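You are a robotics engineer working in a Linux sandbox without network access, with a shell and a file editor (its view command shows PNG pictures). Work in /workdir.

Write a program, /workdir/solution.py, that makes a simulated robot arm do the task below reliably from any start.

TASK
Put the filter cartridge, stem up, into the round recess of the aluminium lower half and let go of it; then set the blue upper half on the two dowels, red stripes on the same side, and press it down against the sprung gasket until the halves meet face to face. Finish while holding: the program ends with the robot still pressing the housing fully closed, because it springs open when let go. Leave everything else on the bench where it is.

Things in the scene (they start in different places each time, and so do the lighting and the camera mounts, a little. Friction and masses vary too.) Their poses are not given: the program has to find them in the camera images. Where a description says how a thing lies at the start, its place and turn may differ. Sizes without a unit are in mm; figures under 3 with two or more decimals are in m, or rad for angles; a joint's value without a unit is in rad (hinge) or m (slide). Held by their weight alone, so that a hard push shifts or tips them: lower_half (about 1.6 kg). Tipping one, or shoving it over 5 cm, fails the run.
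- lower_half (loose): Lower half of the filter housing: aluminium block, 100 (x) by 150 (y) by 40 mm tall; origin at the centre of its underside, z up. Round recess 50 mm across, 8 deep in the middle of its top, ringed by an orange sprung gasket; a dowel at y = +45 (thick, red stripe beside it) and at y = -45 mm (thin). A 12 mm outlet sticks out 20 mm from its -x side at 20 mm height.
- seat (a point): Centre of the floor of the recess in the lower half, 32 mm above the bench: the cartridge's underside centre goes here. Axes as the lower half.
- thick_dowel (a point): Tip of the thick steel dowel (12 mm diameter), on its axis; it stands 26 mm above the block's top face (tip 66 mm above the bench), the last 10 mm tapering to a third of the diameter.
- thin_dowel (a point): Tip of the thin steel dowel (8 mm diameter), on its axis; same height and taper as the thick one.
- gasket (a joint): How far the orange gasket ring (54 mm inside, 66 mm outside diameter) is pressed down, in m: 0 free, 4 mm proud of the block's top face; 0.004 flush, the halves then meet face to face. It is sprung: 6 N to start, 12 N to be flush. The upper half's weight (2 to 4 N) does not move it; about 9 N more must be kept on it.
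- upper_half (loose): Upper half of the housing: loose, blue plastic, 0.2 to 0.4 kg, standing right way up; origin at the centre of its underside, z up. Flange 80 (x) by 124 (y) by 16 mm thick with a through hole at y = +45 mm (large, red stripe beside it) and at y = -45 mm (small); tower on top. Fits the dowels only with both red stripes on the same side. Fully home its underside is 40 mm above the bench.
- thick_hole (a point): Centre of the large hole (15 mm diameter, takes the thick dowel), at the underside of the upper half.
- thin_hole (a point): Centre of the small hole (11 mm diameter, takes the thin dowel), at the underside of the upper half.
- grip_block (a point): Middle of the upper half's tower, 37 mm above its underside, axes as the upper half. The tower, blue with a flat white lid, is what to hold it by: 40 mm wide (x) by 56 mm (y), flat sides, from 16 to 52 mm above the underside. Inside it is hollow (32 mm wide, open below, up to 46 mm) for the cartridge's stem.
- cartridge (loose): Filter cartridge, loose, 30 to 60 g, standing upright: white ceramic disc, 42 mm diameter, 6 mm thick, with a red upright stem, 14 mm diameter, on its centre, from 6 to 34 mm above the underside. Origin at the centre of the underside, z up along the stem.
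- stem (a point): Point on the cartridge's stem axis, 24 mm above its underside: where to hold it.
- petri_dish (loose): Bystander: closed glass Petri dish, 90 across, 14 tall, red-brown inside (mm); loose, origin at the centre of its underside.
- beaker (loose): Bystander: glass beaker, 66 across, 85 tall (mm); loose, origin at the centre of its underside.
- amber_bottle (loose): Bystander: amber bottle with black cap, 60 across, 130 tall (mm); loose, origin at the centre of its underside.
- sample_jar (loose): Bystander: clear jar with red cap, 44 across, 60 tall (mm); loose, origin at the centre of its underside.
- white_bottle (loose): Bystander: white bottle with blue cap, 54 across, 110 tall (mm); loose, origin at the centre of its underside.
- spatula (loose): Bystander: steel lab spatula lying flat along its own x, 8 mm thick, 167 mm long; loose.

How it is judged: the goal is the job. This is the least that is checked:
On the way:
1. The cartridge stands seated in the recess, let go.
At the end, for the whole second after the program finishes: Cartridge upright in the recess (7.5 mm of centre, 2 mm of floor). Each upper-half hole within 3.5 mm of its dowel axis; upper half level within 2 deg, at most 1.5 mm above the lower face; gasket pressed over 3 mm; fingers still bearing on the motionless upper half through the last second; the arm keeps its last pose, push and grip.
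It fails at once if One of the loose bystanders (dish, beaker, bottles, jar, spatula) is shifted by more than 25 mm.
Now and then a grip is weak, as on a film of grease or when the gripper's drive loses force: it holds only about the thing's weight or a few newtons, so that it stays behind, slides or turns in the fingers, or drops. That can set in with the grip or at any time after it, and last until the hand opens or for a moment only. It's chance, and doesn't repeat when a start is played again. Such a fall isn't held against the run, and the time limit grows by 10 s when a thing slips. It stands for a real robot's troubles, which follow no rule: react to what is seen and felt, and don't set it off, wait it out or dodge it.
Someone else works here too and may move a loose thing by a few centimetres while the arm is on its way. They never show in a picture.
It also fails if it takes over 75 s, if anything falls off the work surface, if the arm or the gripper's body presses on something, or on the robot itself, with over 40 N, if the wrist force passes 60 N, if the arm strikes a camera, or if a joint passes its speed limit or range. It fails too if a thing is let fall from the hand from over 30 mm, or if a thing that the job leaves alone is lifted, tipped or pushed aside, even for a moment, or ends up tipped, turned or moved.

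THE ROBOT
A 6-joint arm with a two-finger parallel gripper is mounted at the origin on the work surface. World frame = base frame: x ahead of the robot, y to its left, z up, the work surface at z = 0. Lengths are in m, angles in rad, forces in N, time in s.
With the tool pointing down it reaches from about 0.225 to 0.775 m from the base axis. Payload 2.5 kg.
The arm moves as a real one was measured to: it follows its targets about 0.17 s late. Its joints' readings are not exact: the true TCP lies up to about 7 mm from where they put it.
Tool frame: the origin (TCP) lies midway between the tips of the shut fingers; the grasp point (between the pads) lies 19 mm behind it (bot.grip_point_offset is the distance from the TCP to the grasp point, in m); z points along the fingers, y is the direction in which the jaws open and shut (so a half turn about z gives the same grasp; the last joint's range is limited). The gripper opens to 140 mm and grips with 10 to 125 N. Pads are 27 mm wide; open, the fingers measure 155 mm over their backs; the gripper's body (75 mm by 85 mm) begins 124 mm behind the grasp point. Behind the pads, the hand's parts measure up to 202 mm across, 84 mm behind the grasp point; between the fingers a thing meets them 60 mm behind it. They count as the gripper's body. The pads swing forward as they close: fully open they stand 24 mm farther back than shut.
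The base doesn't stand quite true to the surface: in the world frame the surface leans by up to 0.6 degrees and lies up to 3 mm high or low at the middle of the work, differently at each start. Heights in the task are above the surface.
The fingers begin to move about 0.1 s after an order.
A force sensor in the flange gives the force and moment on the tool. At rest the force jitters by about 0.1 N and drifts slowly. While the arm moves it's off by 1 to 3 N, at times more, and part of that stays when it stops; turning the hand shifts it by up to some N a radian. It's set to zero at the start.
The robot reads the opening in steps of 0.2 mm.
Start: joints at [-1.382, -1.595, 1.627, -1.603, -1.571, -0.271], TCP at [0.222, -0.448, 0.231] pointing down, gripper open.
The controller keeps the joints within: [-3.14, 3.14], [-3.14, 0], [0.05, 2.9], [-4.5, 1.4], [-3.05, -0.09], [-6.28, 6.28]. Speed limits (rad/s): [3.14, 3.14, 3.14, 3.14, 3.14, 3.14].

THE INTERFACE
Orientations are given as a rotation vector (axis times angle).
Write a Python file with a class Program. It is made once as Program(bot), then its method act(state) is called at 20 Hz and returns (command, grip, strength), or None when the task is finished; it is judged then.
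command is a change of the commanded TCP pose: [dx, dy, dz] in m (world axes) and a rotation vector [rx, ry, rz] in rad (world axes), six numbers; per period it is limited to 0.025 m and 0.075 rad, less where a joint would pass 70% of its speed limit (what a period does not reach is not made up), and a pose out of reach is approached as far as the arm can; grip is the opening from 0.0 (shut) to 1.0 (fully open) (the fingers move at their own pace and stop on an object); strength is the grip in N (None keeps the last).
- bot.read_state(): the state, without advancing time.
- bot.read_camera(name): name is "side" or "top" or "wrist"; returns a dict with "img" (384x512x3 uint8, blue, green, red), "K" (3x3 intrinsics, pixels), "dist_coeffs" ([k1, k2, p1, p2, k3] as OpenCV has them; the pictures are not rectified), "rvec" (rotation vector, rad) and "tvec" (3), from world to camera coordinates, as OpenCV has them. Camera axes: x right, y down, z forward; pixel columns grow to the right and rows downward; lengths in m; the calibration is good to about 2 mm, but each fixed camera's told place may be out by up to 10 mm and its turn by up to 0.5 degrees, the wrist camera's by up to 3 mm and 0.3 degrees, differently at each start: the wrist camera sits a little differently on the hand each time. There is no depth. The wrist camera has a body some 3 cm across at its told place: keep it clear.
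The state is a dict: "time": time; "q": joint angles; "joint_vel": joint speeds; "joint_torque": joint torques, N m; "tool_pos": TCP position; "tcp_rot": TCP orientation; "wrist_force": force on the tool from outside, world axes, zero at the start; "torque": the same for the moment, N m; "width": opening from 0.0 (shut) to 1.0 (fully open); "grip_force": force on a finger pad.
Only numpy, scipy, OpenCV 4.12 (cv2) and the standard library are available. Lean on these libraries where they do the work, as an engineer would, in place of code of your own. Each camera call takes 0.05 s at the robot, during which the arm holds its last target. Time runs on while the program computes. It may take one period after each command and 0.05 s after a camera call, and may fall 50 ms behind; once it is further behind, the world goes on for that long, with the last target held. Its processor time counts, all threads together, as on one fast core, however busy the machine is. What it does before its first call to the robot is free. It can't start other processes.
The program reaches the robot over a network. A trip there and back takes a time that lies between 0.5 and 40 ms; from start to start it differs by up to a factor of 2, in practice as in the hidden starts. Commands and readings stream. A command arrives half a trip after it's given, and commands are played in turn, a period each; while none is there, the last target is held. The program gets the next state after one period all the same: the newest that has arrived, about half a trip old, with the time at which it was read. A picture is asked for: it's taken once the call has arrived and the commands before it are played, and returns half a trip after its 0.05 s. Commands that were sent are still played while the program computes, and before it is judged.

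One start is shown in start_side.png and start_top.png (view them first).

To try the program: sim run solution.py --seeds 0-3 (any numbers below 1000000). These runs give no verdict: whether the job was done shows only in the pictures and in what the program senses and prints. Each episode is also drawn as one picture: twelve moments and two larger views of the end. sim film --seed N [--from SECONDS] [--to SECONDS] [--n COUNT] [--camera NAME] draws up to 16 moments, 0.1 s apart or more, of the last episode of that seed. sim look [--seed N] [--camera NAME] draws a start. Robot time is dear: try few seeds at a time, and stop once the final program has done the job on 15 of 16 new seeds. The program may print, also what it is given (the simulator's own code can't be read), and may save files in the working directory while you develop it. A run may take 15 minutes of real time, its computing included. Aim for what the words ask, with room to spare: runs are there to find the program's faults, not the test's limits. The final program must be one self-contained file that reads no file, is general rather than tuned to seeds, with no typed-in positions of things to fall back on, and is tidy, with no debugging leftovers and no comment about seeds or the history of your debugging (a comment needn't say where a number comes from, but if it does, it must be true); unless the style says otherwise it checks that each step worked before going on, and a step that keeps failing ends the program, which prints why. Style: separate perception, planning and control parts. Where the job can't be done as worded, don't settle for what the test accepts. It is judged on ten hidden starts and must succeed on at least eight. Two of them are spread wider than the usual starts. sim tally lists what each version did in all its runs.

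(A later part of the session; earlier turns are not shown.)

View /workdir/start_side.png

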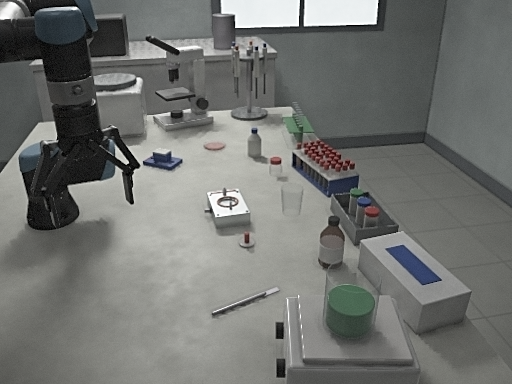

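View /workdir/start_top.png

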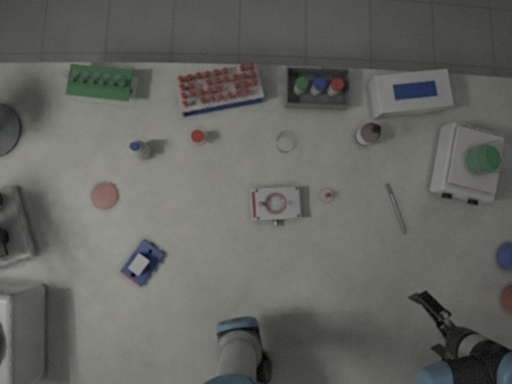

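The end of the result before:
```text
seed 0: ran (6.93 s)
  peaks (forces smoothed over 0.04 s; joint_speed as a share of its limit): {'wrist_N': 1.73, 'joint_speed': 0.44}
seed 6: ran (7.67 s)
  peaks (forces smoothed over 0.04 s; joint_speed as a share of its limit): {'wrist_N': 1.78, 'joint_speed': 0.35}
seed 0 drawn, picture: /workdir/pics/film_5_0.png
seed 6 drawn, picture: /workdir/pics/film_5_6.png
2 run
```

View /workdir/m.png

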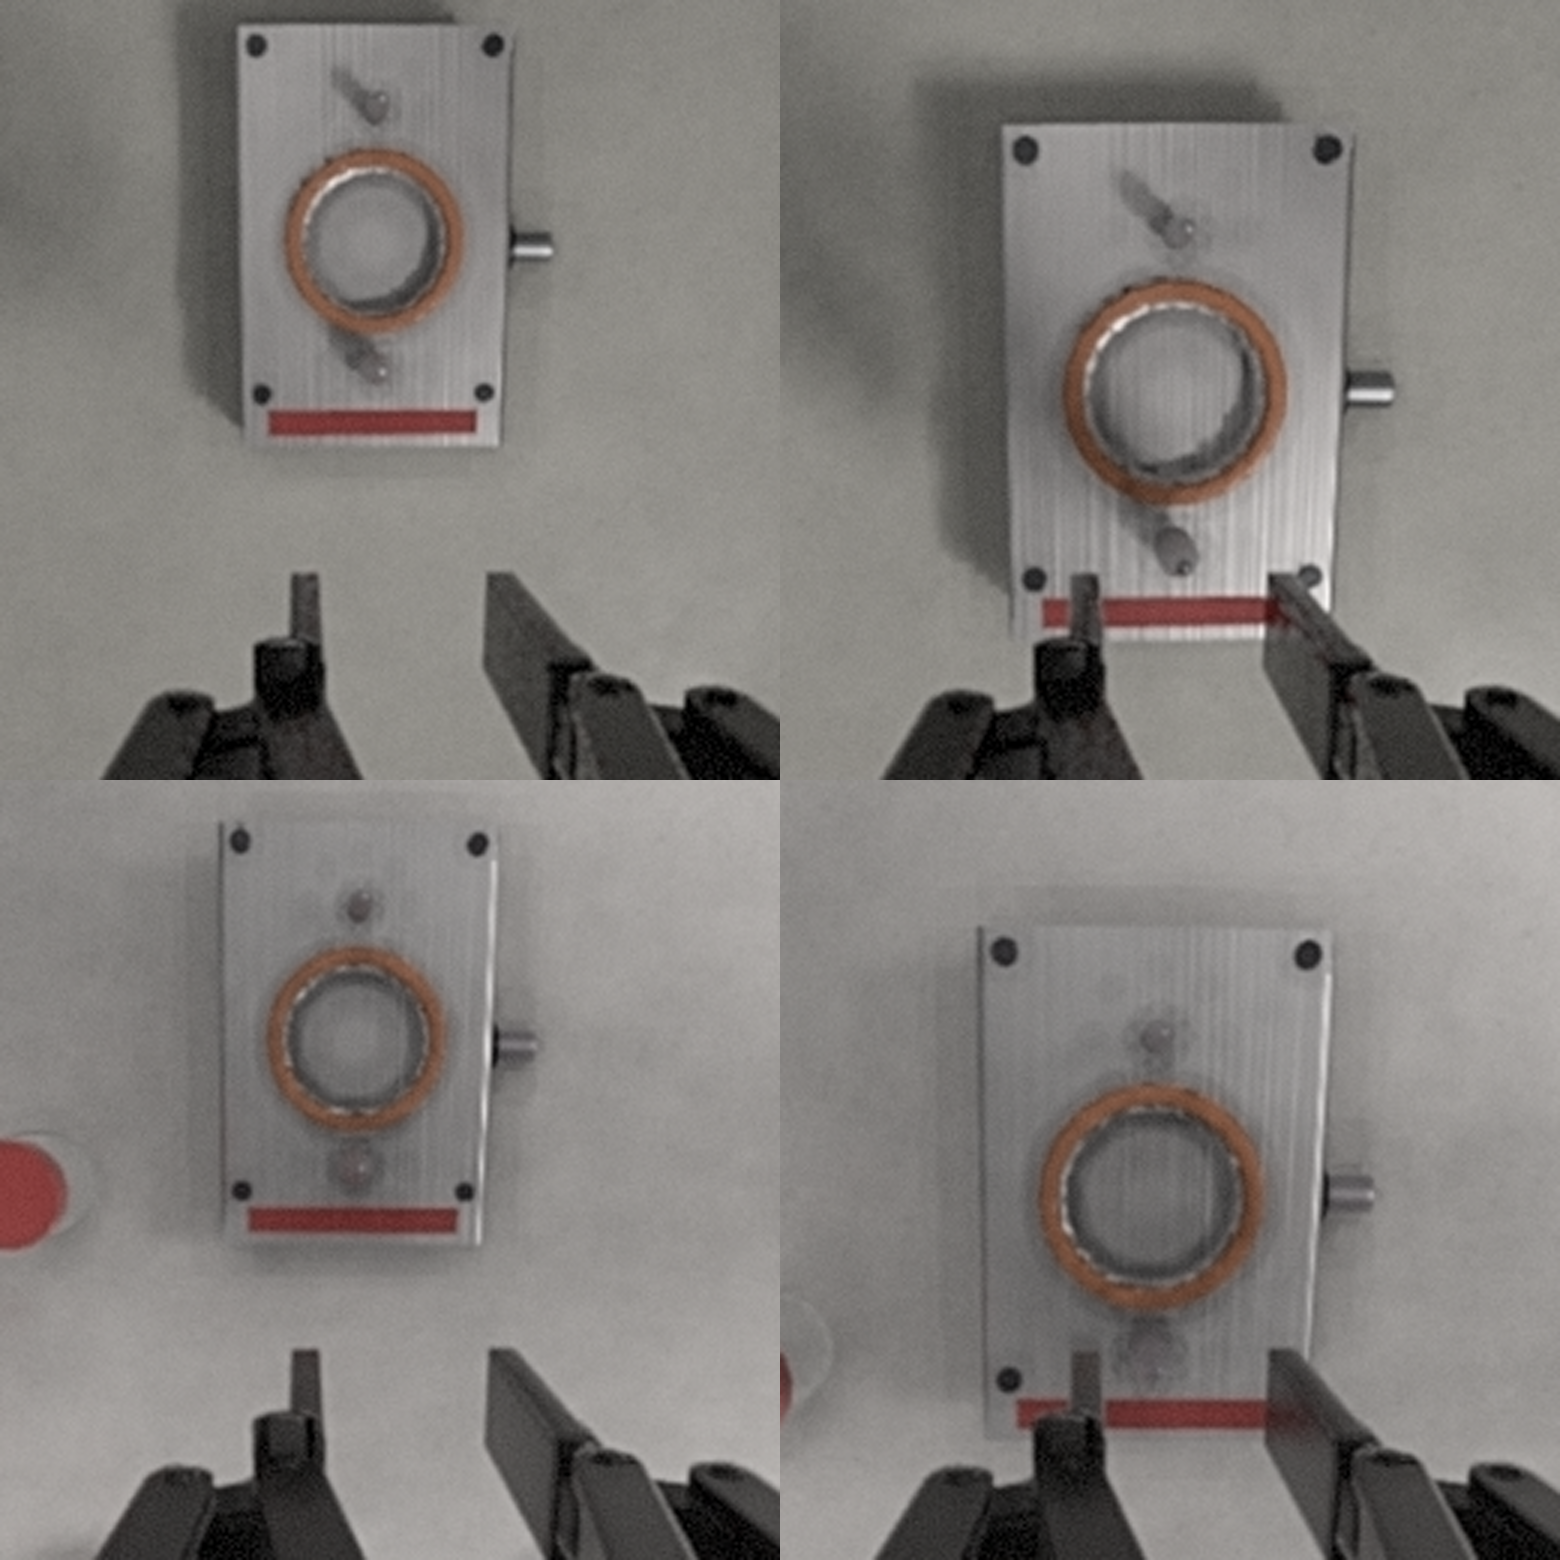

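```bash
cd /workdir; cat > part1.py <<'E'
"""Seat a filter cartridge in its housing, then close the housing and hold it shut.

Perception finds each part by colour and fits its outline to the wrist pictures.
Planning turns the parts' poses into poses of the hand. Control moves the arm and
feels for contact. Program strings the steps together and checks each of them.
Lengths are in m; a pose is a 4x4 matrix.
"""
from collections import namedtuple

import cv2
import numpy as np
from scipy.ndimage import gaussian_filter1d
from scipy.optimize import least_squares
from scipy.spatial.transform import Rotation

MM = 1e-3
PERIOD = 0.05
MIN_REACH, MAX_REACH = 0.24, 0.76
MAX_OPENING = 140 * MM
PAD_HALF_WIDTH = 13.5 * MM

SEAT_Z, FACE_Z, GASKET_Z, DOWEL_Z = 32 * MM, 40 * MM, 44 * MM, 66 * MM
FLANGE_Z, LID_Z, TOWER_WIDTH = 16 * MM, 52 * MM, 40 * MM
DISC_Z, STEM_Z, STEM_WIDTH = 6 * MM, 34 * MM, 14 * MM


# ------------------------------------------------------------------ geometry

def upright(position, yaw=0.0):
    """Pose of a part that stands on a level surface."""
    pose = np.eye(4)
    pose[:3, :3] = Rotation.from_euler("z", yaw).as_matrix()
    pose[:3, 3] = position
    return pose


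def pointing_down(position, yaw):
    """Pose of the hand with its fingers down and its x axis at the given yaw."""
    return upright(position, yaw) @ np.diag([1.0, -1.0, -1.0, 1.0])


def displaced(pose, shift, turn=(0.0, 0.0, 0.0)):
    """The pose shifted, and turned about its own origin, in world axes."""
    out = pose.copy()
    out[:3, :3] = cv2.Rodrigues(np.array(turn, float))[0] @ pose[:3, :3]
    out[:3, 3] += shift
    return out


def at_height(pose, z):
    return displaced(pose, [0, 0, z - pose[2, 3]])


def difference(goal, start):
    """Shift and turn (six numbers, world axes) that lead from start to goal."""
    turn = Rotation.from_matrix(goal[:3, :3] @ start[:3, :3].T).as_rotvec()
    return np.r_[goal[:3, 3] - start[:3, 3], turn]


def transform(pose, points):
    return points @ pose[:3, :3].T + pose[:3, 3]


def yaw_of(pose):
    return np.arctan2(pose[1, 0], pose[0, 0])


def tilt_of(pose):
    return np.arccos(min(1.0, abs(pose[2, 2])))


def distance_xy(a, b):
    return np.linalg.norm(a[:2, 3] - b[:2, 3])


def wrap(angle):
    return (angle + np.pi) % (2 * np.pi) - np.pi


def corners(xs, ys, zs):
    return np.array([(x, y, z) for x in xs for y in ys for z in zs])


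def tip_setback(opening):
    """How far the fingertips stand behind the TCP: they swing on an arc."""
    link, shut = 100 * MM, -0.049
    return link * (np.cos(shut) - np.sqrt(1 - (np.sin(shut) + opening / (2 * link)) ** 2))


# ---------------------------------------------------------------- perception

# Points on the border of a coloured patch, with normals that point out of the patch.
Edge = namedtuple("Edge", "colour points normals")
# A measured pose and the share of the part's visible outline that bears it out.
Fit = namedtuple("Fit", "pose support")


def circle(colour, x, y, z, radius, count):
    angle = np.linspace(0, 2 * np.pi, count, endpoint=False)
    normals = np.c_[np.cos(angle), np.sin(angle), np.zeros(count)]
    return Edge(colour, [x, y, z] + radius * normals, normals)


def line(colour, start, end, normal, count):
    points = np.linspace(start, end, count + 2)[1:-1]
    return Edge(colour, points, np.tile(np.array(normal, float), (count, 1)))


def rectangle(colour, x, y0, y1, z, spacing=4 * MM):
    """Sides -x, +x, -y and +y of a level rectangle that is centred in x."""
    nx, ny = int(2 * x / spacing), max(3, int((y1 - y0) / spacing))
    return [line(colour, (-x, y0, z), (-x, y1, z), (-1, 0, 0), ny),
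            line(colour, (x, y0, z), (x, y1, z), (1, 0, 0), ny),
            line(colour, (-x, y0, z), (x, y0, z), (0, -1, 0), nx),
            line(colour, (-x, y1, z), (x, y1, z), (0, 1, 0), nx)]


def with_wall(edge, depth, eye):
    """Outline of a raised patch: where its wall faces the eye, the wall's foot."""
    facing = np.sum((eye - edge.points) * edge.normals, axis=1) > 0
    return edge._replace(points=edge.points - np.outer(facing, [0, 0, depth]))


class LowerHalf:
    name, colour, level, radius, turns = "lower half", "red", 42 * MM, 84 * MM, 36

    @staticmethod
    def pattern(x, y):
        gasket = abs(np.hypot(x, y) - 30 * MM) < 4 * MM
        return gasket | ((abs(x) < 41 * MM) & (abs(y - 66 * MM) < 6.5 * MM))

    @staticmethod
    def edges(eye):
        gasket = with_wall(circle("red", 0, 0, GASKET_Z, 33 * MM, 48), GASKET_Z - FACE_Z, eye)
        screws = [circle("dark", x * MM, y * MM, FACE_Z, 4 * MM, 12)
                  for x in (-42, 42) for y in (-67, 54)]
        return [gasket, *screws, *rectangle("red", 40 * MM, 61 * MM, 71 * MM, FACE_Z)]


class UpperHalf:
    name, colour, level, radius, turns = "upper half", "blue", FLANGE_Z, 78 * MM, 36
    boxes = [corners((-40, 40), (-62, 62), (0, 16)) * MM,
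             corners((-20, 20), (-28, 28), (16, 52)) * MM]
    stripe = corners(range(-30, 31, 4), (57, 59, 61), (16,)) * MM

    @staticmethod
    def pattern(x, y):
        lid = (abs(x) < 20 * MM) & (abs(y) < 28 * MM)
        return ((abs(x) < 41 * MM) & (abs(y) < 62 * MM)) - 0.3 * lid

    @staticmethod
    def edges(eye):
        flange = rectangle("vivid", 40 * MM, -62 * MM, 62 * MM, FLANGE_Z)
        lid = rectangle("pale", 20 * MM, -28 * MM, 28 * MM, LID_Z)
        return [with_wall(side, FLANGE_Z, eye) for side in flange] + lid


class Cartridge:
    name, colour, level, radius, turns = "cartridge", "red", 24 * MM, 20 * MM, 1
    boxes = [circle(None, 0, 0, DISC_Z / 2, 23 * MM, 16).points]

    @staticmethod
    def pattern(x, y):
        return np.hypot(x, y) < 9 * MM

    @staticmethod
    def edges(eye):
        return [with_wall(circle("red", 0, 0, STEM_Z, STEM_WIDTH / 2, 32), STEM_Z - DISC_Z, eye)]


class Fingertips:
    """The tips' inner and front edges, in the tool frame."""

    def __init__(self, opening):
        self.y, self.z = opening / 2, -tip_setback(opening)

    def edges(self, eye):
        x, y, z = PAD_HALF_WIDTH, self.y, self.z
        return [edge for s in (-1, 1) for edge in (
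            line("dark", (-x, s * y, z), (x, s * y, z), (0, -s, 0), 12),
            line("dark", (x, s * y, z), (x, s * (y + 6 * MM), z), (1, 0, 0), 4))]


class View:
    """A picture, its camera's pose, its colour maps and a mask of what is not hidden."""

    def __init__(self, shot):
        self.matrix = np.array(shot["K"], float)
        self.distortion = np.array(shot["dist_coeffs"], float).ravel()
        self.pose = np.linalg.inv(
            displaced(np.eye(4), np.ravel(shot["tvec"]), np.ravel(shot["rvec"])))
        image = shot["img"].astype(np.float32)
        grey = np.median(image[::8, ::8].reshape(-1, 3), axis=0)
        b, g, r = cv2.split(image / np.maximum(grey, 1))
        total = b + g + r + 0.25
        red, blue = (r - (g + b) / 2) / total, (b - (g + r) / 2) / total
        vivid = (np.maximum(r, b) - g) / total
        self.maps = {"red": red, "blue": blue, "vivid": vivid, "pale": -vivid,
                     "dark": -0.2 * np.log(total)}
        self.clear = np.zeros(total.shape, np.float32)
        self.clear[3:-3, 3:-3] = 1

    def project(self, points):
        local = (points - self.pose[:3, 3]) @ self.pose[:3, :3]
        depth = np.maximum(local[..., 2], 0.01)
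        x, y = local[..., 0] / depth, local[..., 1] / depth
        k1, k2, p1, p2, k3 = self.distortion
        r2 = np.minimum(x * x + y * y, 2.0)
        gain = 1 + r2 * (k1 + r2 * (k2 + r2 * k3))
        u = x * gain + 2 * p1 * x * y + p2 * (r2 + 2 * x * x)
        v = y * gain + 2 * p2 * x * y + p1 * (r2 + 2 * y * y)
        return np.stack([u, v], -1) * self.matrix.diagonal()[:2] + self.matrix[:2, 2]

    def hide(self, points):
        """Mask the convex body with these corners."""
        hull = cv2.convexHull(np.rint(self.project(points)).astype(np.int32))
        cv2.fillConvexPoly(self.clear, hull, 0)
        cv2.polylines(self.clear, [hull], True, 0, 4)

    def colour_at(self, colour, points):
        pixels = self.project(points)
        return sample(self.maps[colour], pixels) * sample(self.clear, pixels)


def sample(image, pixels):
    grid = pixels.astype(np.float32).reshape(len(pixels), -1, 2)
    return cv2.remap(image, grid, None, cv2.INTER_LINEAR).reshape(pixels.shape[:-1])


def search(part, view, centre, span, cell):
    """Likely poses, best first, of a part standing within span of centre, at its height."""
    ticks = np.arange(-span - part.radius, span + part.radius, cell)
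    x, y = np.meshgrid(centre[0] + ticks, centre[1] + ticks)
    plan = view.colour_at(part.colour, np.dstack([x, y, np.full_like(x, centre[2] + part.level)]))
    plan = np.clip((plan - 0.025) / 0.06, 0, 1)
    half = int(part.radius / cell)
    u, v = np.meshgrid(*[np.arange(-half, half + 1) * cell] * 2)
    window = (np.hypot(u, v) <= part.radius).astype(np.float32)
    energy = cv2.filter2D(plan * plan, -1, window, borderType=cv2.BORDER_CONSTANT)
    yaws = np.linspace(-np.pi, np.pi, part.turns, endpoint=False)
    scores = []
    for c, s in zip(np.cos(yaws), np.sin(yaws)):
        pattern = part.pattern(c * u + s * v, c * v - s * u).astype(np.float32)
        overlap = cv2.filter2D(plan, -1, pattern, borderType=cv2.BORDER_CONSTANT)
        scores.append(2 * overlap / (energy + np.sum(pattern ** 2)))
    scores = np.array(scores)
    best = scores.max(axis=0) * (np.hypot(x, y) < MAX_REACH + 30 * MM)
    poses = []
    while len(poses) < 3 and best.max() > 0.4:
        i, j = np.unravel_index(best.argmax(), best.shape)
        poses.append(upright([x[i, j], y[i, j], centre[2]], yaws[scores[:, i, j].argmax()]))
        best[np.hypot(x - x[i, j], y - y[i, j]) < 1.5 * part.radius] = 0
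    return poses


def match_edges(part, pose, view, reach):
    """Look for the part's outline within reach pixels of where the pose puts it.

    Returns the points that were found, their normals and places in the picture,
    and how many points were looked for.
    """
    edges = part.edges(transform(np.linalg.inv(pose), view.pose[:3, 3]))
    points = np.vstack([edge.points for edge in edges])
    outside = points + 0.5 * MM * np.vstack([edge.normals for edge in edges])
    colours = np.concatenate([[edge.colour] * len(edge.points) for edge in edges])
    pixels = view.project(transform(pose, points))
    normals = view.project(transform(pose, outside)) - pixels
    normals /= np.linalg.norm(normals, axis=1, keepdims=True) + 1e-9
    steps = np.arange(-reach - 2, reach + 2.25, 0.5)
    rays = pixels[:, None] + steps[:, None] * normals[:, None]
    profiles = np.zeros(rays.shape[:2])
    for colour in set(colours):
        profiles[colours == colour] = sample(view.maps[colour], rays[colours == colour])
    fall = -gaussian_filter1d(profiles, 1.5, axis=1, order=1, mode="nearest")
    peak = 4 + (fall * (sample(view.clear, rays) > 0.99))[:, 4:-4].argmax(axis=1)
    before, top, after = (fall[np.arange(len(peak)), peak + k] for k in (-1, 0, 1))
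    offset = steps[peak] + 0.25 * (after - before) / np.maximum(2 * top - before - after, 1e-9)
    visible = sample(view.clear, pixels) > 0.99
    found = visible & (top > 0.005) & (top >= np.maximum(before, after))
    places = pixels + offset[:, None] * normals
    return points[found], normals[found], places[found], visible.sum()


def fit(part, guess, views, freedom, reaches=(9, 4, 2)):
    """Fit the part's outline to the views; freedom says how far it may be from the guess."""
    def pose_for(x):
        return displaced(guess, *np.split(x * freedom, 2))

    def misfit(x):
        pose = pose_for(x)
        return np.concatenate(
            [np.sum((view.project(transform(pose, points)) - places) * normals, axis=1)
             for view, (points, normals, places, _) in zip(views, matches)] + [0.3 * x])

    x = np.zeros(6)
    for reach in reaches:
        matches = [match_edges(part, pose_for(x), view, reach) for view in views]
        x = least_squares(misfit, x, loss="soft_l1", f_scale=0.15 * reach, ftol=1e-4,
                          max_nfev=15).x
    errors = np.split(abs(misfit(x)), np.cumsum([len(match[0]) for match in matches]))
    return Fit(pose_for(x), min(np.sum(error < 1.2) / max(match[3], 8)
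                                for error, match in zip(errors, matches)))

E
cat > off.py <<'E'
import pickle,glob,time,sys
exec(open('part1.py').read())
np.set_printoptions(precision=2,suppress=True,linewidth=170)
ST=np.array([.02,.02,.01,1e-5,1e-5,.3])
def tool(s): return displaced(np.eye(4),s['tool_pos'],s['tcp_rot'])
def show(f): return np.r_[f.pose[:3,3]*1e3,np.degrees(yaw_of(f.pose)),np.degrees(f.pose[:2,2]),f.support]
def peredge(part,pose,v):
    out=[]
    for e in part.edges(transform(np.linalg.inv(pose),v.pose[:3,3])):
        class P:
            edges=staticmethod(lambda eye:[e])
        p,n,pl,c=match_edges(P,pose,v,3)
        if len(p)==0: out.append('-'); continue
        r=np.sum((pl-v.project(transform(pose,p)))*n,1)
        if np.ptp(e.normals[:,0])>1: out.append(str(np.linalg.lstsq(np.c_[n,np.ones(len(n))],r,rcond=None)[0]))
        else: out.append('%.2f(%d/%d)'%(np.median(r),len(p),c))
    return ' '.join(out)
if __name__=='__main__':
  for f in sorted(glob.glob('data/p[23]*')):
    log,pics=pickle.load(open(f,'rb')); print(f)
    v=View(pics[0][1]); G={}
    for P in (LowerHalf,UpperHalf,Cartridge):
        t=time.process_time(); r=search(P,v,[.45,0,0],.62,.003); print(P.name,[np.r_[p[:2,3]*1e3,yaw_of(p)] for p in r],time.process_time()-t); G[P]=r[0]
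    for tag,c,s in pics[2:]:
        v=View(c); F=Fingertips(s['width']*.14); r=fit(F,tool(s),[v],np.array([.003,.003,.003,1e-5,1e-5,1e-5]))
        print('  tips',round(s['width'],2),(np.linalg.inv(tool(s))@r.pose)[:3,3]*1e3,r.support,peredge(F,r.pose,v))
    for T,P in (('low',LowerHalf),('up',UpperHalf),('cart',Cartridge)):
        vs=[View(c) for tag,c,s in pics if tag==T]
        if not vs or ('p2' in f and T=='low'): continue
        for v in vs:
            t=time.process_time(); g=search(P,v,G[P][:3,3],.08,.002); r=fit(P,g[0],[v],ST); print(T,show(r),round(time.process_time()-t,3),peredge(P,r.pose,v))
        print('all',show(fit(P,r.pose,vs,ST)),show(fit(P,r.pose,vs,np.array([.02,.02,.01,.1,.1,.3]))))
E
python3 off.py
```

```text
data/p2_5468918.pkl
lower half [array([607.  ,  -5.  ,   0.35]), array([559.  , 118.  ,  -2.79]), array([529., 364.,   0.])] 0.497594541
upper half [array([ 577. , -227. ,   -0.7]), array([ -17.  , -581.  ,   -3.14])] 0.39056204299999986
cartridge [array([500.  , 365.  ,  -3.14]), array([557.  ,  47.  ,  -3.14]), array([608.  ,  65.  ,  -3.14])] 0.04169771400000011
  tips 0.5 [-2.   -2.7  -3.68] 1.0 -0.00(12/12) 0.00(4/4) 0.04(12/12) -0.01(4/4)
  tips 0.5 [-1.32 -2.57 -5.9 ] 0.96875 0.02(12/12) 0.01(4/4) -0.01(11/12) 0.07(4/4)
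  tips 0.5 [  0.22  -4.71 -11.26] 0.71875 -0.54(9/12) -0.41(4/4) 0.02(12/12) 0.21(4/4)
  tips 0.5 [-0.59 -3.99 -8.49] 0.71875 0.04(8/12) -0.17(4/4) 0.02(12/12) 0.24(4/4)
  tips 0.5 [  0.72  -5.14 -12.8 ] 0.6875 -1.01(10/12) -0.18(3/4) 0.01(12/12) 0.15(4/4)
  tips 0.5 [ -0.1   -4.41 -10.06] 0.71875 -0.26(8/12) -0.11(4/4) 0.00(12/12) 0.15(4/4)
  tips 0.3 [-1.7  -2.79 -4.13] 1.0 0.03(12/12) -0.15(4/4) -0.01(12/12) 0.18(4/4)
  tips 0.1 [-8.97  0.92 21.66] 0.71875 0.39(9/12) -0.06(3/4) 0.08(12/12) 0.03(4/4)
  tips 0.0 [-3.18  1.42 -0.73] 0.34375 -0.81(5/12) 0.35(4/4) -0.07(10/12) -0.10(3/4)
up [ 582.56 -248.61    2.24  -38.62   -0.      0.      0.83] 0.101 -0.04(31/31) -0.04(31/31) -0.13(20/20) -0.18(20/20) 1.94(14/14) 0.59(14/14) 0.63(10/10) 2.05(10/10)
up [ 582.53 -248.2     3.02  -38.51   -0.     -0.      0.77] 0.104 -0.01(31/31) 0.07(22/31) -0.23(20/20) -0.12(20/20) 2.08(14/14) 0.34(14/14) 0.46(10/10) 2.47(10/10)
all [ 582.54 -248.39    2.72  -38.54   -0.     -0.      0.77] [ 582.8  -248.61    2.18  -38.58   -0.24    1.94    0.73]
cart [503.08 353.44 -23.7  143.93   0.     0.     1.  ] 0.033 [ 0.09  0.12 -1.04]
cart [481.75 343.51 -93.61 154.38   0.     0.     0.88] 0.025 [0.   0.02 0.12]
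all [504.63 354.37 -14.27 174.55   0.     0.     0.44] [504.6  354.45  15.04 110.37  11.8    5.68   1.  ]
data/p3_5736056.pkl
lower half [array([475.  , -38.  ,  -0.35]), array([523.  ,  85.  ,   2.79]), array([493.  , 466.  ,  -1.57])] 0.4028105369999997
upper half [array([ 433.  , -359.  ,   -0.52]), array([   7.  , -587.  ,   -3.14]), array([169.  ,  49.  ,  -2.97])] 0.5702803410000001
cartridge [array([632.  , 224.  ,  -3.14]), array([524.  ,  14.  ,  -3.14]), array([473.  ,  35.  ,  -3.14])] 0.05076438900000024
  tips 1.0 [-2.73  0.15 -2.41] 1.0 -0.01(12/12) -0.30(4/4) 0.02(12/12) 0.37(4/4)
  tips 0.3 [-2.75  0.43 -2.25] 1.0 -0.03(12/12) -0.13(4/4) -0.01(12/12) 0.09(4/4)
  tips 0.3 [-0.21  0.46 -1.9 ] 0.84375 -0.13(11/12) 0.40(4/4) -0.05(12/12) -
  tips 0.3 [-2.18  0.03 -4.86] 0.8125 -0.14(12/12) -0.03(4/4) -0.08(12/12) 0.16(4/4)
  tips 0.3 [-2.32  0.18 -4.28] 0.9375 0.04(12/12) -0.10(4/4) -0.00(12/12) 0.15(4/4)
low [472.28 -38.21   6.34 -21.92   0.     0.     0.87] 0.113 [-0.22  0.05 -0.49] [ 0.27 -1.23 -0.55] [ 0.38  1.03 -0.73] [-0.06 -1.43 -0.65] [-0.03  1.07 -0.74] -0.49(3/3) -0.82(3/3) -1.03(20/20) -0.66(20/20)
low [472.01 -38.71   6.05 -21.92  -0.     0.     0.77] 0.101 [-0.27 -0.32 -0.56] [ 0.36 -1.19 -0.68] [ 0.35  1.1  -0.85] [-0.01 -1.18 -0.81] [-0.01  1.35 -0.8 ] -0.61(3/3) -0.99(3/3) -1.19(20/20) -0.64(17/20)
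low [471.07 -38.23   7.5  -21.68  -0.     0.     0.59] 0.086 [-0.81 -0.38 -1.19] [-0.08 -0.85 -0.39] [-0.41  1.56 -0.74] [-0.11 -1.23 -0.59] [-0.46  1.54 -0.65] - -0.30(3/3) -1.22(17/20) -0.57(18/20)
low [471.38 -38.73   6.31 -22.27   0.    -0.     0.44] 0.091 [-0.18 -0.02 -1.1 ] [ 0.27 -1.5  -0.5 ] [ 0.96  0.66 -0.45] [-0.36 -0.73 -0.65] [-3.16  0.09  0.25] -0.09(3/3) - -1.32(13/20) -0.46(13/20)
all [471.79 -38.44   6.18 -21.96   0.     0.     0.5 ] [472.54 -39.48   7.17 -21.79  -1.06   1.7    0.44]
data/p3_5737550.pkl
lower half [array([610.  ,  91.  ,  -0.17]), array([616.  , 223.  ,  -3.14]), array([529., 448.,   0.])] 0.4098930049999998
upper half [array([493.  , 382.  ,  -2.62])] 0.3814014590000001
cartridge [array([ 500.  , -448.  ,   -3.14]), array([644.  , 158.  ,  -3.14]), array([590.  , 164.  ,  -3.14])] 0.03385177699999975
  tips 1.0 [-1.34  0.31 -3.83] 1.0 0.02(12/12) -0.17(4/4) 0.01(12/12) 0.29(4/4)
  tips 0.3 [-0.81  0.2  -5.58] 0.875 -0.01(12/12) -0.15(4/4) 0.02(12/12) 0.12(4/4)
  tips 0.3 [-1.4   0.44 -4.15] 0.84375 0.06(12/12) -0.16(4/4) -0.00(12/12) 0.17(4/4)
  tips 0.3 [-1.37  0.43 -4.47] 0.90625 0.03(12/12) -0.62(4/4) -0.01(12/12) 0.40(4/4)
  tips 0.3 [-1.42  0.45 -4.31] 0.9375 -0.04(12/12) -0.40(4/4) 0.02(12/12) 0.21(4/4)
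low [617.44  97.21   8.06  -5.41  -0.     0.     0.82] 0.158 [-0.16  0.07 -0.51] [ 0.3  -1.45 -0.56] [ 0.27  1.08 -0.79] [-0.08 -1.79 -0.57] [-0.25  1.08 -0.65] -0.57(3/3) -0.60(3/3) -0.79(20/20) -0.67(20/20)
low [617.34  96.68   7.93  -5.43  -0.     0.     0.82] 0.143 [-0.14 -0.1  -0.46] [ 0.34 -1.04 -0.6 ] [ 0.26  1.23 -0.92] [-0.13 -1.27 -0.78] [-0.12  1.42 -0.71] -0.61(3/3) -0.58(3/3) -0.88(18/20) -0.53(17/20)
low [616.95  97.1    7.81  -5.37  -0.     0.     0.68] 0.118 [-0.15 -0.26 -0.71] [ 0.84 -1.62 -0.59] [-0.18 -2.78  0.96] [ 0.01 -2.03 -0.7 ] [-0.21  1.59 -0.61] -1.24(2/3) -0.57(3/3) -1.07(18/20) -0.34(16/20)
low [616.89  96.51   8.39  -5.74   0.    -0.     0.64] 0.117 [ 0.03 -0.1  -0.74] [ 0.31 -1.33 -0.56] [ 0.57  1.41 -0.6 ] [-0.41 -0.83 -0.66] [-0.06  1.87  1.17] -0.09(3/3) -0.28(1/3) -0.64(10/20) -0.25(10/20)
all [617.14  96.88   7.9   -5.54   0.     0.     0.62] [618.6   96.38   8.94  -5.58  -2.07   0.71   0.56]
```

```bash
cd /workdir; cat > t.py <<'E'
from off import *
fs=sorted(glob.glob('data/p[23]*'))
a=pickle.load(open(fs[0],'rb'))[1]; b=pickle.load(open(fs[1],'rb'))[1]
rows=[]
for im,(x,y,w) in ((a[3][1]['img'],(225,140,135)),(a[7][1]['img'],(258,170,54)),(b[3][1]['img'],(200,20,155))):
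    c=im[y:y+w,x:x+w]; B,G,R=cv2.split(c.astype(np.float32))
    g=lambda m:cv2.cvtColor(cv2.normalize(m,None,0,255,cv2.NORM_MINMAX).astype(np.uint8),cv2.COLOR_GRAY2BGR)
    rows.append(np.hstack([cv2.resize(i,(400,400),interpolation=cv2.INTER_NEAREST) for i in (c,g(G),g(np.maximum(R,B)-G),g((np.maximum(R,B)-G)/(R+G+B+30)))]))
cv2.imwrite('m.png',np.vstack(rows))
print(a[3][1]['img'][205:215,248:282].mean(0).T.round())
print(a[7][1]['img'][186:216,284:287].mean(1).T.round())
print(b[3][1]['img'][152:170,260:280].mean(1).T.round())
E
python3 t.py
```

View /workdir/m.png

```text
[[121. 118. 123. 127. 119. 109. 110. 113. 115. 115. 112. 109. 108. 107. 107. 106. 107. 104. 101. 101.  96.  94.  94.  95. 103. 114. 136. 140. 132. 127. 123. 123. 121.
  120.]
 [118. 113. 114. 112.  97.  80.  74.  73.  74.  74.  71.  70.  69.  68.  69.  68.  69.  66.  64.  64.  60.  58.  60.  62.  74.  92. 121. 133. 131. 129. 127. 127. 125.
  124.]
 [119. 114. 114. 110.  92.  72.  64.  62.  62.  62.  60.  58.  58.  58.  58.  58.  59.  57.  54.  55.  51.  49.  50.  53.  67.  86. 117. 130. 129. 128. 126. 126. 124.
  123.]]
[[ 81.  80.  80.  75.  70.  67.  69.  67.  71.  65.  64.  74.  77.  75.  73.  75.  71.  74.  73.  69.  71.  72.  70.  73.  77. 106. 125. 130. 134. 137.]
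 [ 83.  82.  82.  77.  72.  68.  71.  69.  72.  67.  65.  75.  78.  76.  74.  75.  72.  75.  73.  70.  72.  73.  71.  75.  78. 108. 127. 134. 138. 140.]
 [ 87.  87.  88.  86.  83.  83.  88.  90.  98.  99. 105. 122. 130. 131. 130. 133. 129. 132. 130. 127. 128. 127. 122. 120. 114. 134. 145. 143. 144. 145.]]
[[135. 137. 141. 138. 112.  65.  50.  54.  55.  55.  54.  56.  79. 120. 142. 144. 134. 124.]
 [136. 138. 142. 139. 113.  66.  51.  55.  56.  56.  55.  57.  80. 121. 144. 146. 137. 128.]
 [139. 143. 151. 155. 141. 107. 104. 116. 121. 121. 115. 109. 121. 149. 160. 155. 142. 130.]]
```

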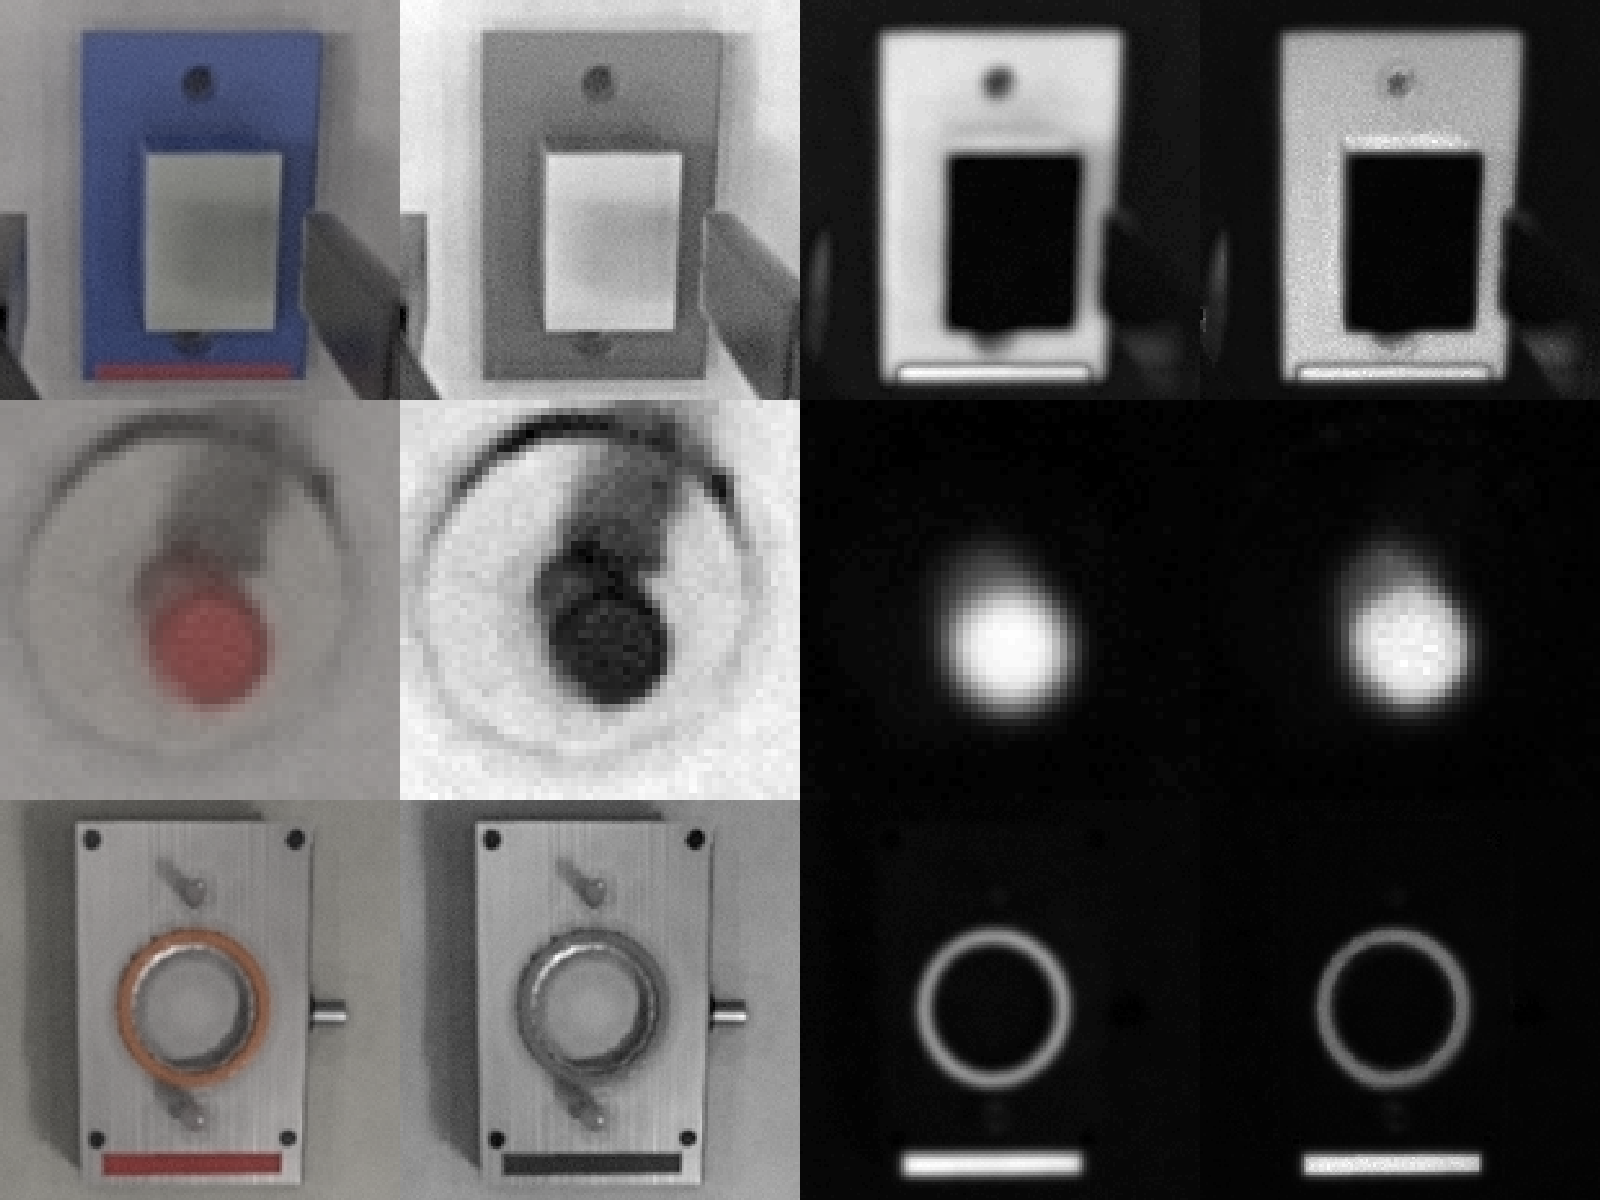

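```bash
cd /workdir; python3 - <<'E'
s=open('part1.py').read()
a=s.index("def with_wall"); b=s.index("class LowerHalf"); s=s[:a]+s[b:]
s=s.replace('''        gasket = with_wall(circle("red", 0, 0, GASKET_Z, 33 * MM, 48), GASKET_Z - FACE_Z, eye)
''','''        gasket = [circle("red", 0, 0, GASKET_Z, 33 * MM, 40),
                  circle("not red", 0, 0, GASKET_Z, 27 * MM, 40)]
''').replace("[gasket, *screws","[*gasket, *screws").replace("(-67, 54)","(-68, 55)")
s=s.replace('''        flange = rectangle("vivid", 40 * MM, -62 * MM, 62 * MM, FLANGE_Z)
        lid = rectangle("pale", 20 * MM, -28 * MM, 28 * MM, LID_Z)
        return [with_wall(side, FLANGE_Z, eye) for side in flange] + lid
''','''        flange = rectangle("blue", 40 * MM, -62 * MM, 62 * MM, FLANGE_Z)[:3]
        stripe = rectangle("red", 35 * MM, 56 * MM, 62 * MM, FLANGE_Z)[2:]
        lid = rectangle("light", 20 * MM, -28 * MM, 28 * MM, LID_Z)
        return flange + stripe + lid
''').replace('[with_wall(circle("red", 0, 0, STEM_Z, STEM_WIDTH / 2, 32), STEM_Z - DISC_Z, eye)]','[circle("red", 0, 0, STEM_Z, STEM_WIDTH / 2, 32)]')
a=s.index("        total = b + g"); b=s.index("        self.clear[3")
s=s[:a]+'''        red, blue, light = r - (g + b) / 2, b - (g + r) / 2, 0.3 * r + 0.6 * g + 0.1 * b
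        self.maps = {"red": red, "not red": -red, "blue": blue, "light": light, "dark": -light}
        self.clear = np.zeros(light.shape, np.float32)
'''+s[b:]
s=s.replace("return sample(self.maps[colour], pixels) * sample(self.clear, pixels)","return sample(self.maps[colour] * self.clear / (self.maps[\"light\"] + 0.1), pixels)")
s=s.replace("(plan - 0.025) / 0.06","(plan - 0.075) / 0.18").replace("top > 0.005","top > 0.012")
open('part1.py','w').write(s)
E
python3 off.py
```

```text
data/p2_5468918.pkl
lower half [array([607.  ,  -5.  ,   0.35]), array([559.  , 118.  ,  -2.79]), array([529., 364.,   0.])] 0.4807168260000001
upper half [array([ 577. , -227. ,   -0.7]), array([ -17.  , -581.  ,   -3.14])] 0.43220700600000006
cartridge [array([500.  , 365.  ,  -3.14]), array([557.  ,  47.  ,  -3.14]), array([608.  ,  65.  ,  -3.14])] 0.044138972999999915
  tips 0.5 [-2.04 -2.66 -3.23] 1.0 0.01(12/12) 0.02(4/4) 0.03(12/12) -0.03(4/4)
  tips 0.5 [-1.31 -2.5  -5.63] 0.96875 0.01(12/12) 0.00(4/4) 0.03(11/12) 0.01(4/4)
  tips 0.5 [  0.68  -5.07 -12.23] 0.71875 -0.82(10/12) -0.30(3/4) 0.01(12/12) 0.19(4/4)
  tips 0.5 [-0.63 -3.97 -7.98] 0.65625 0.57(8/12) -0.23(4/4) 0.00(12/12) 0.29(4/4)
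  tips 0.5 [-1.84 -2.68 -3.14] 1.0 0.01(12/12) -0.19(4/4) 0.01(12/12) 0.19(4/4)
  tips 0.5 [-1.87 -2.68 -3.21] 1.0 0.04(12/12) -0.08(4/4) -0.01(12/12) 0.09(4/4)
  tips 0.3 [-1.95 -2.61 -2.8 ] 1.0 -0.00(12/12) -0.16(4/4) -0.01(12/12) 0.15(4/4)
  tips 0.1 [-9.62  1.18 24.4 ] 0.71875 0.40(9/12) -0.05(4/4) 0.05(12/12) 0.02(4/4)
  tips 0.0 [-2.97  0.43 -0.55] 0.34375 -1.48(4/12) 0.30(4/4) -0.21(11/12) -0.49(4/4)
up [ 586.32 -242.58    4.92  -38.55   -0.      0.      0.74] 0.116 -0.17(30/31) 0.02(30/31) 0.01(20/20) -0.05(17/17) - 0.69(14/14) 0.10(13/14) - -
up [ 586.32 -242.21    5.2   -38.57   -0.      0.      0.68] 0.117 -0.28(30/31) -0.10(30/31) 0.13(19/20) -0.15(17/17) - 0.70(14/14) 0.05(13/14) - -2.04(1/10)
all [ 586.31 -242.39    5.05  -38.53   -0.      0.      0.69] [ 586.63 -241.97    8.85  -38.16   -3.53   -3.01    0.59]
cart [508.16 356.33  -2.88 165.03   0.     0.     1.  ] 0.035 [-0.04  0.01 -0.23]
cart [ 506.98  355.97   -2.71 -152.53    0.      0.      1.  ] 0.028 [ 0.01 -0.04 -0.04]
all [ 511.03  357.82   13.18 -130.67    0.      0.      1.  ] [ 509.5   356.37   13.06 -129.6     2.52    2.39    1.  ]
data/p3_5736056.pkl
lower half [array([475.  , -38.  ,  -0.35]), array([523.  ,  85.  ,   2.79]), array([493.  , 466.  ,  -1.57])] 0.3688693460000003
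upper half [array([ 433.  , -359.  ,   -0.52]), array([   7.  , -587.  ,   -3.14]), array([169.  ,  49.  ,  -2.97])] 0.36691326700000015
cartridge [array([632.  , 224.  ,  -3.14]), array([524.  ,  14.  ,  -3.14]), array([473.  ,  35.  ,  -3.14])] 0.04143920199999984
  tips 1.0 [-2.66  0.18 -1.87] 1.0 -0.00(12/12) -0.41(4/4) -0.00(12/12) 0.40(4/4)
  tips 0.3 [-3.08  0.68 -0.54] 0.96875 0.03(12/12) -0.14(4/4) -0.02(12/12) 0.12(4/4)
  tips 0.3 [-0.44  0.61 -0.6 ] 0.84375 -0.19(11/12) 0.41(4/4) -0.06(12/12) -3.22(1/4)
  tips 0.3 [-2.77  0.51 -2.02] 0.90625 -0.03(12/12) -0.04(4/4) -0.01(12/12) 0.11(4/4)
  tips 0.3 [-2.61  0.41 -2.7 ] 0.96875 -0.06(12/12) -0.07(4/4) 0.03(12/12) 0.12(4/4)
low [472.1  -38.06   5.27 -21.87  -0.     0.     0.99] 0.105 [-0.04  0.07 -0.35] [-0.12 -0.09 -0.42] [ 0.34 -0.6  -0.22] [ 0.4   0.12 -0.39] [-0.22 -0.91 -0.29] [-0.35  0.15 -0.37] -0.16(3/3) -0.19(3/3) -0.70(20/20) -0.07(20/20)
low [471.94 -38.48   5.27 -21.88  -0.    -0.     0.98] 0.1 [ 0.   -0.12 -0.33] [-0.1  -0.37 -0.45] [ 0.43 -0.46 -0.34] [ 0.37  0.28 -0.51] [-0.13 -0.55 -0.43] [-0.23  0.49 -0.38] -0.23(3/3) -0.47(3/3) -0.87(20/20) -0.15(19/20)
low [471.43 -38.     6.48 -21.79  -0.    -0.     0.91] 0.087 [-0.09 -0.16 -0.9 ] [-0.28 -0.43 -0.45] [ 0.38 -0.34 -0.08] [ 0.44  0.12 -0.47] [-0.01 -0.6  -0.3 ] [-0.18  0.51 -0.29] - -0.24(3/3) -0.83(17/20) -0.05(18/20)
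low [471.35 -38.48   5.83 -22.09   0.    -0.     0.72] 0.087 [-0.13 -0.29 -0.82] [-0.08 -0.68 -0.45] [ 0.51 -0.33 -0.17] [ 0.86  0.1  -0.11] [-0.29  0.07 -0.36] [-0.08  0.31 -1.65] 0.12(3/3) - -1.07(13/20) 0.12(13/20)
all [471.7  -38.2    5.58 -21.91  -0.    -0.     0.66] [472.43 -37.99   5.24 -21.95  -1.1   -0.33   0.67]
data/p3_5737550.pkl
lower half [array([610.  ,  91.  ,  -0.17]), array([616.  , 223.  ,  -3.14]), array([529., 448.,   0.])] 0.41475609499999955
upper half [array([493.  , 382.  ,  -2.62])] 0.3204610189999997
cartridge [array([ 500.  , -448.  ,   -3.14]), array([644.  , 158.  ,  -3.14]), array([590.  , 164.  ,  -3.14])] 0.03183213099999982
  tips 1.0 [-1.26  0.31 -3.37] 1.0 0.02(12/12) -0.29(4/4) 0.02(12/12) 0.33(4/4)
  tips 0.3 [-1.64  0.84 -2.01] 0.96875 -0.03(12/12) -0.14(4/4) 0.01(12/12) 0.15(4/4)
  tips 0.3 [-1.93  0.83 -1.78] 0.90625 -0.00(12/12) -0.23(4/4) -0.01(12/12) 0.19(4/4)
  tips 0.3 [-1.63  0.6  -3.21] 0.90625 -0.06(12/12) -0.59(4/4) 0.04(12/12) 0.43(4/4)
  tips 0.3 [-1.58  0.62 -3.2 ] 0.96875 -0.04(12/12) -0.45(4/4) -0.04(12/12) 0.20(4/4)
low [617.38  97.19   7.5   -5.46  -0.     0.     0.99] 0.085 [-0.01 -0.04 -0.34] [-0.12 -0.04 -0.39] [ 0.31 -0.69 -0.2 ] [ 0.33  0.16 -0.42] [-0.22 -0.98 -0.24] [-0.3   0.23 -0.31] -0.03(3/3) -0.20(3/3) -0.49(20/20) -0.11(20/20)
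low [617.24  96.82   7.57  -5.44  -0.    -0.     0.97] 0.083 [-0.04 -0.16 -0.29] [-0.13 -0.3  -0.45] [ 0.33 -0.34 -0.26] [ 0.26  0.34 -0.41] [-0.26 -0.49 -0.39] [-0.26  0.54 -0.28] 0.08(3/3) -0.16(3/3) -0.54(17/20) -0.08(17/20)
low [616.93  97.1    7.93  -5.53  -0.    -0.     0.86] 0.087 [ 0.06 -0.22 -0.74] [-0.09 -0.45 -0.46] [ 0.61 -0.56 -0.18] [0.47 1.06 2.13] [-0.28 -0.62 -0.32] [-0.09  0.68 -0.15] -3.04(3/3) -0.31(3/3) -0.59(18/20) 0.01(15/20)
low [616.76  96.71   8.07  -5.63   0.    -0.     0.73] 0.086 [-0.04 -0.35 -0.6 ] [-0.12 -0.73 -0.51] [ 0.36 -0.25 -0.21] [ 0.55  0.53 -0.24] [-0.49  0.02 -0.39] [ 0.24 -0.28  1.31] 0.20(3/3) - -0.49(10/20) 0.13(10/20)
all [617.08  96.99   7.61  -5.56   0.    -0.     0.71] [617.49  97.42   7.2   -5.58  -0.61  -0.62   0.69]
```

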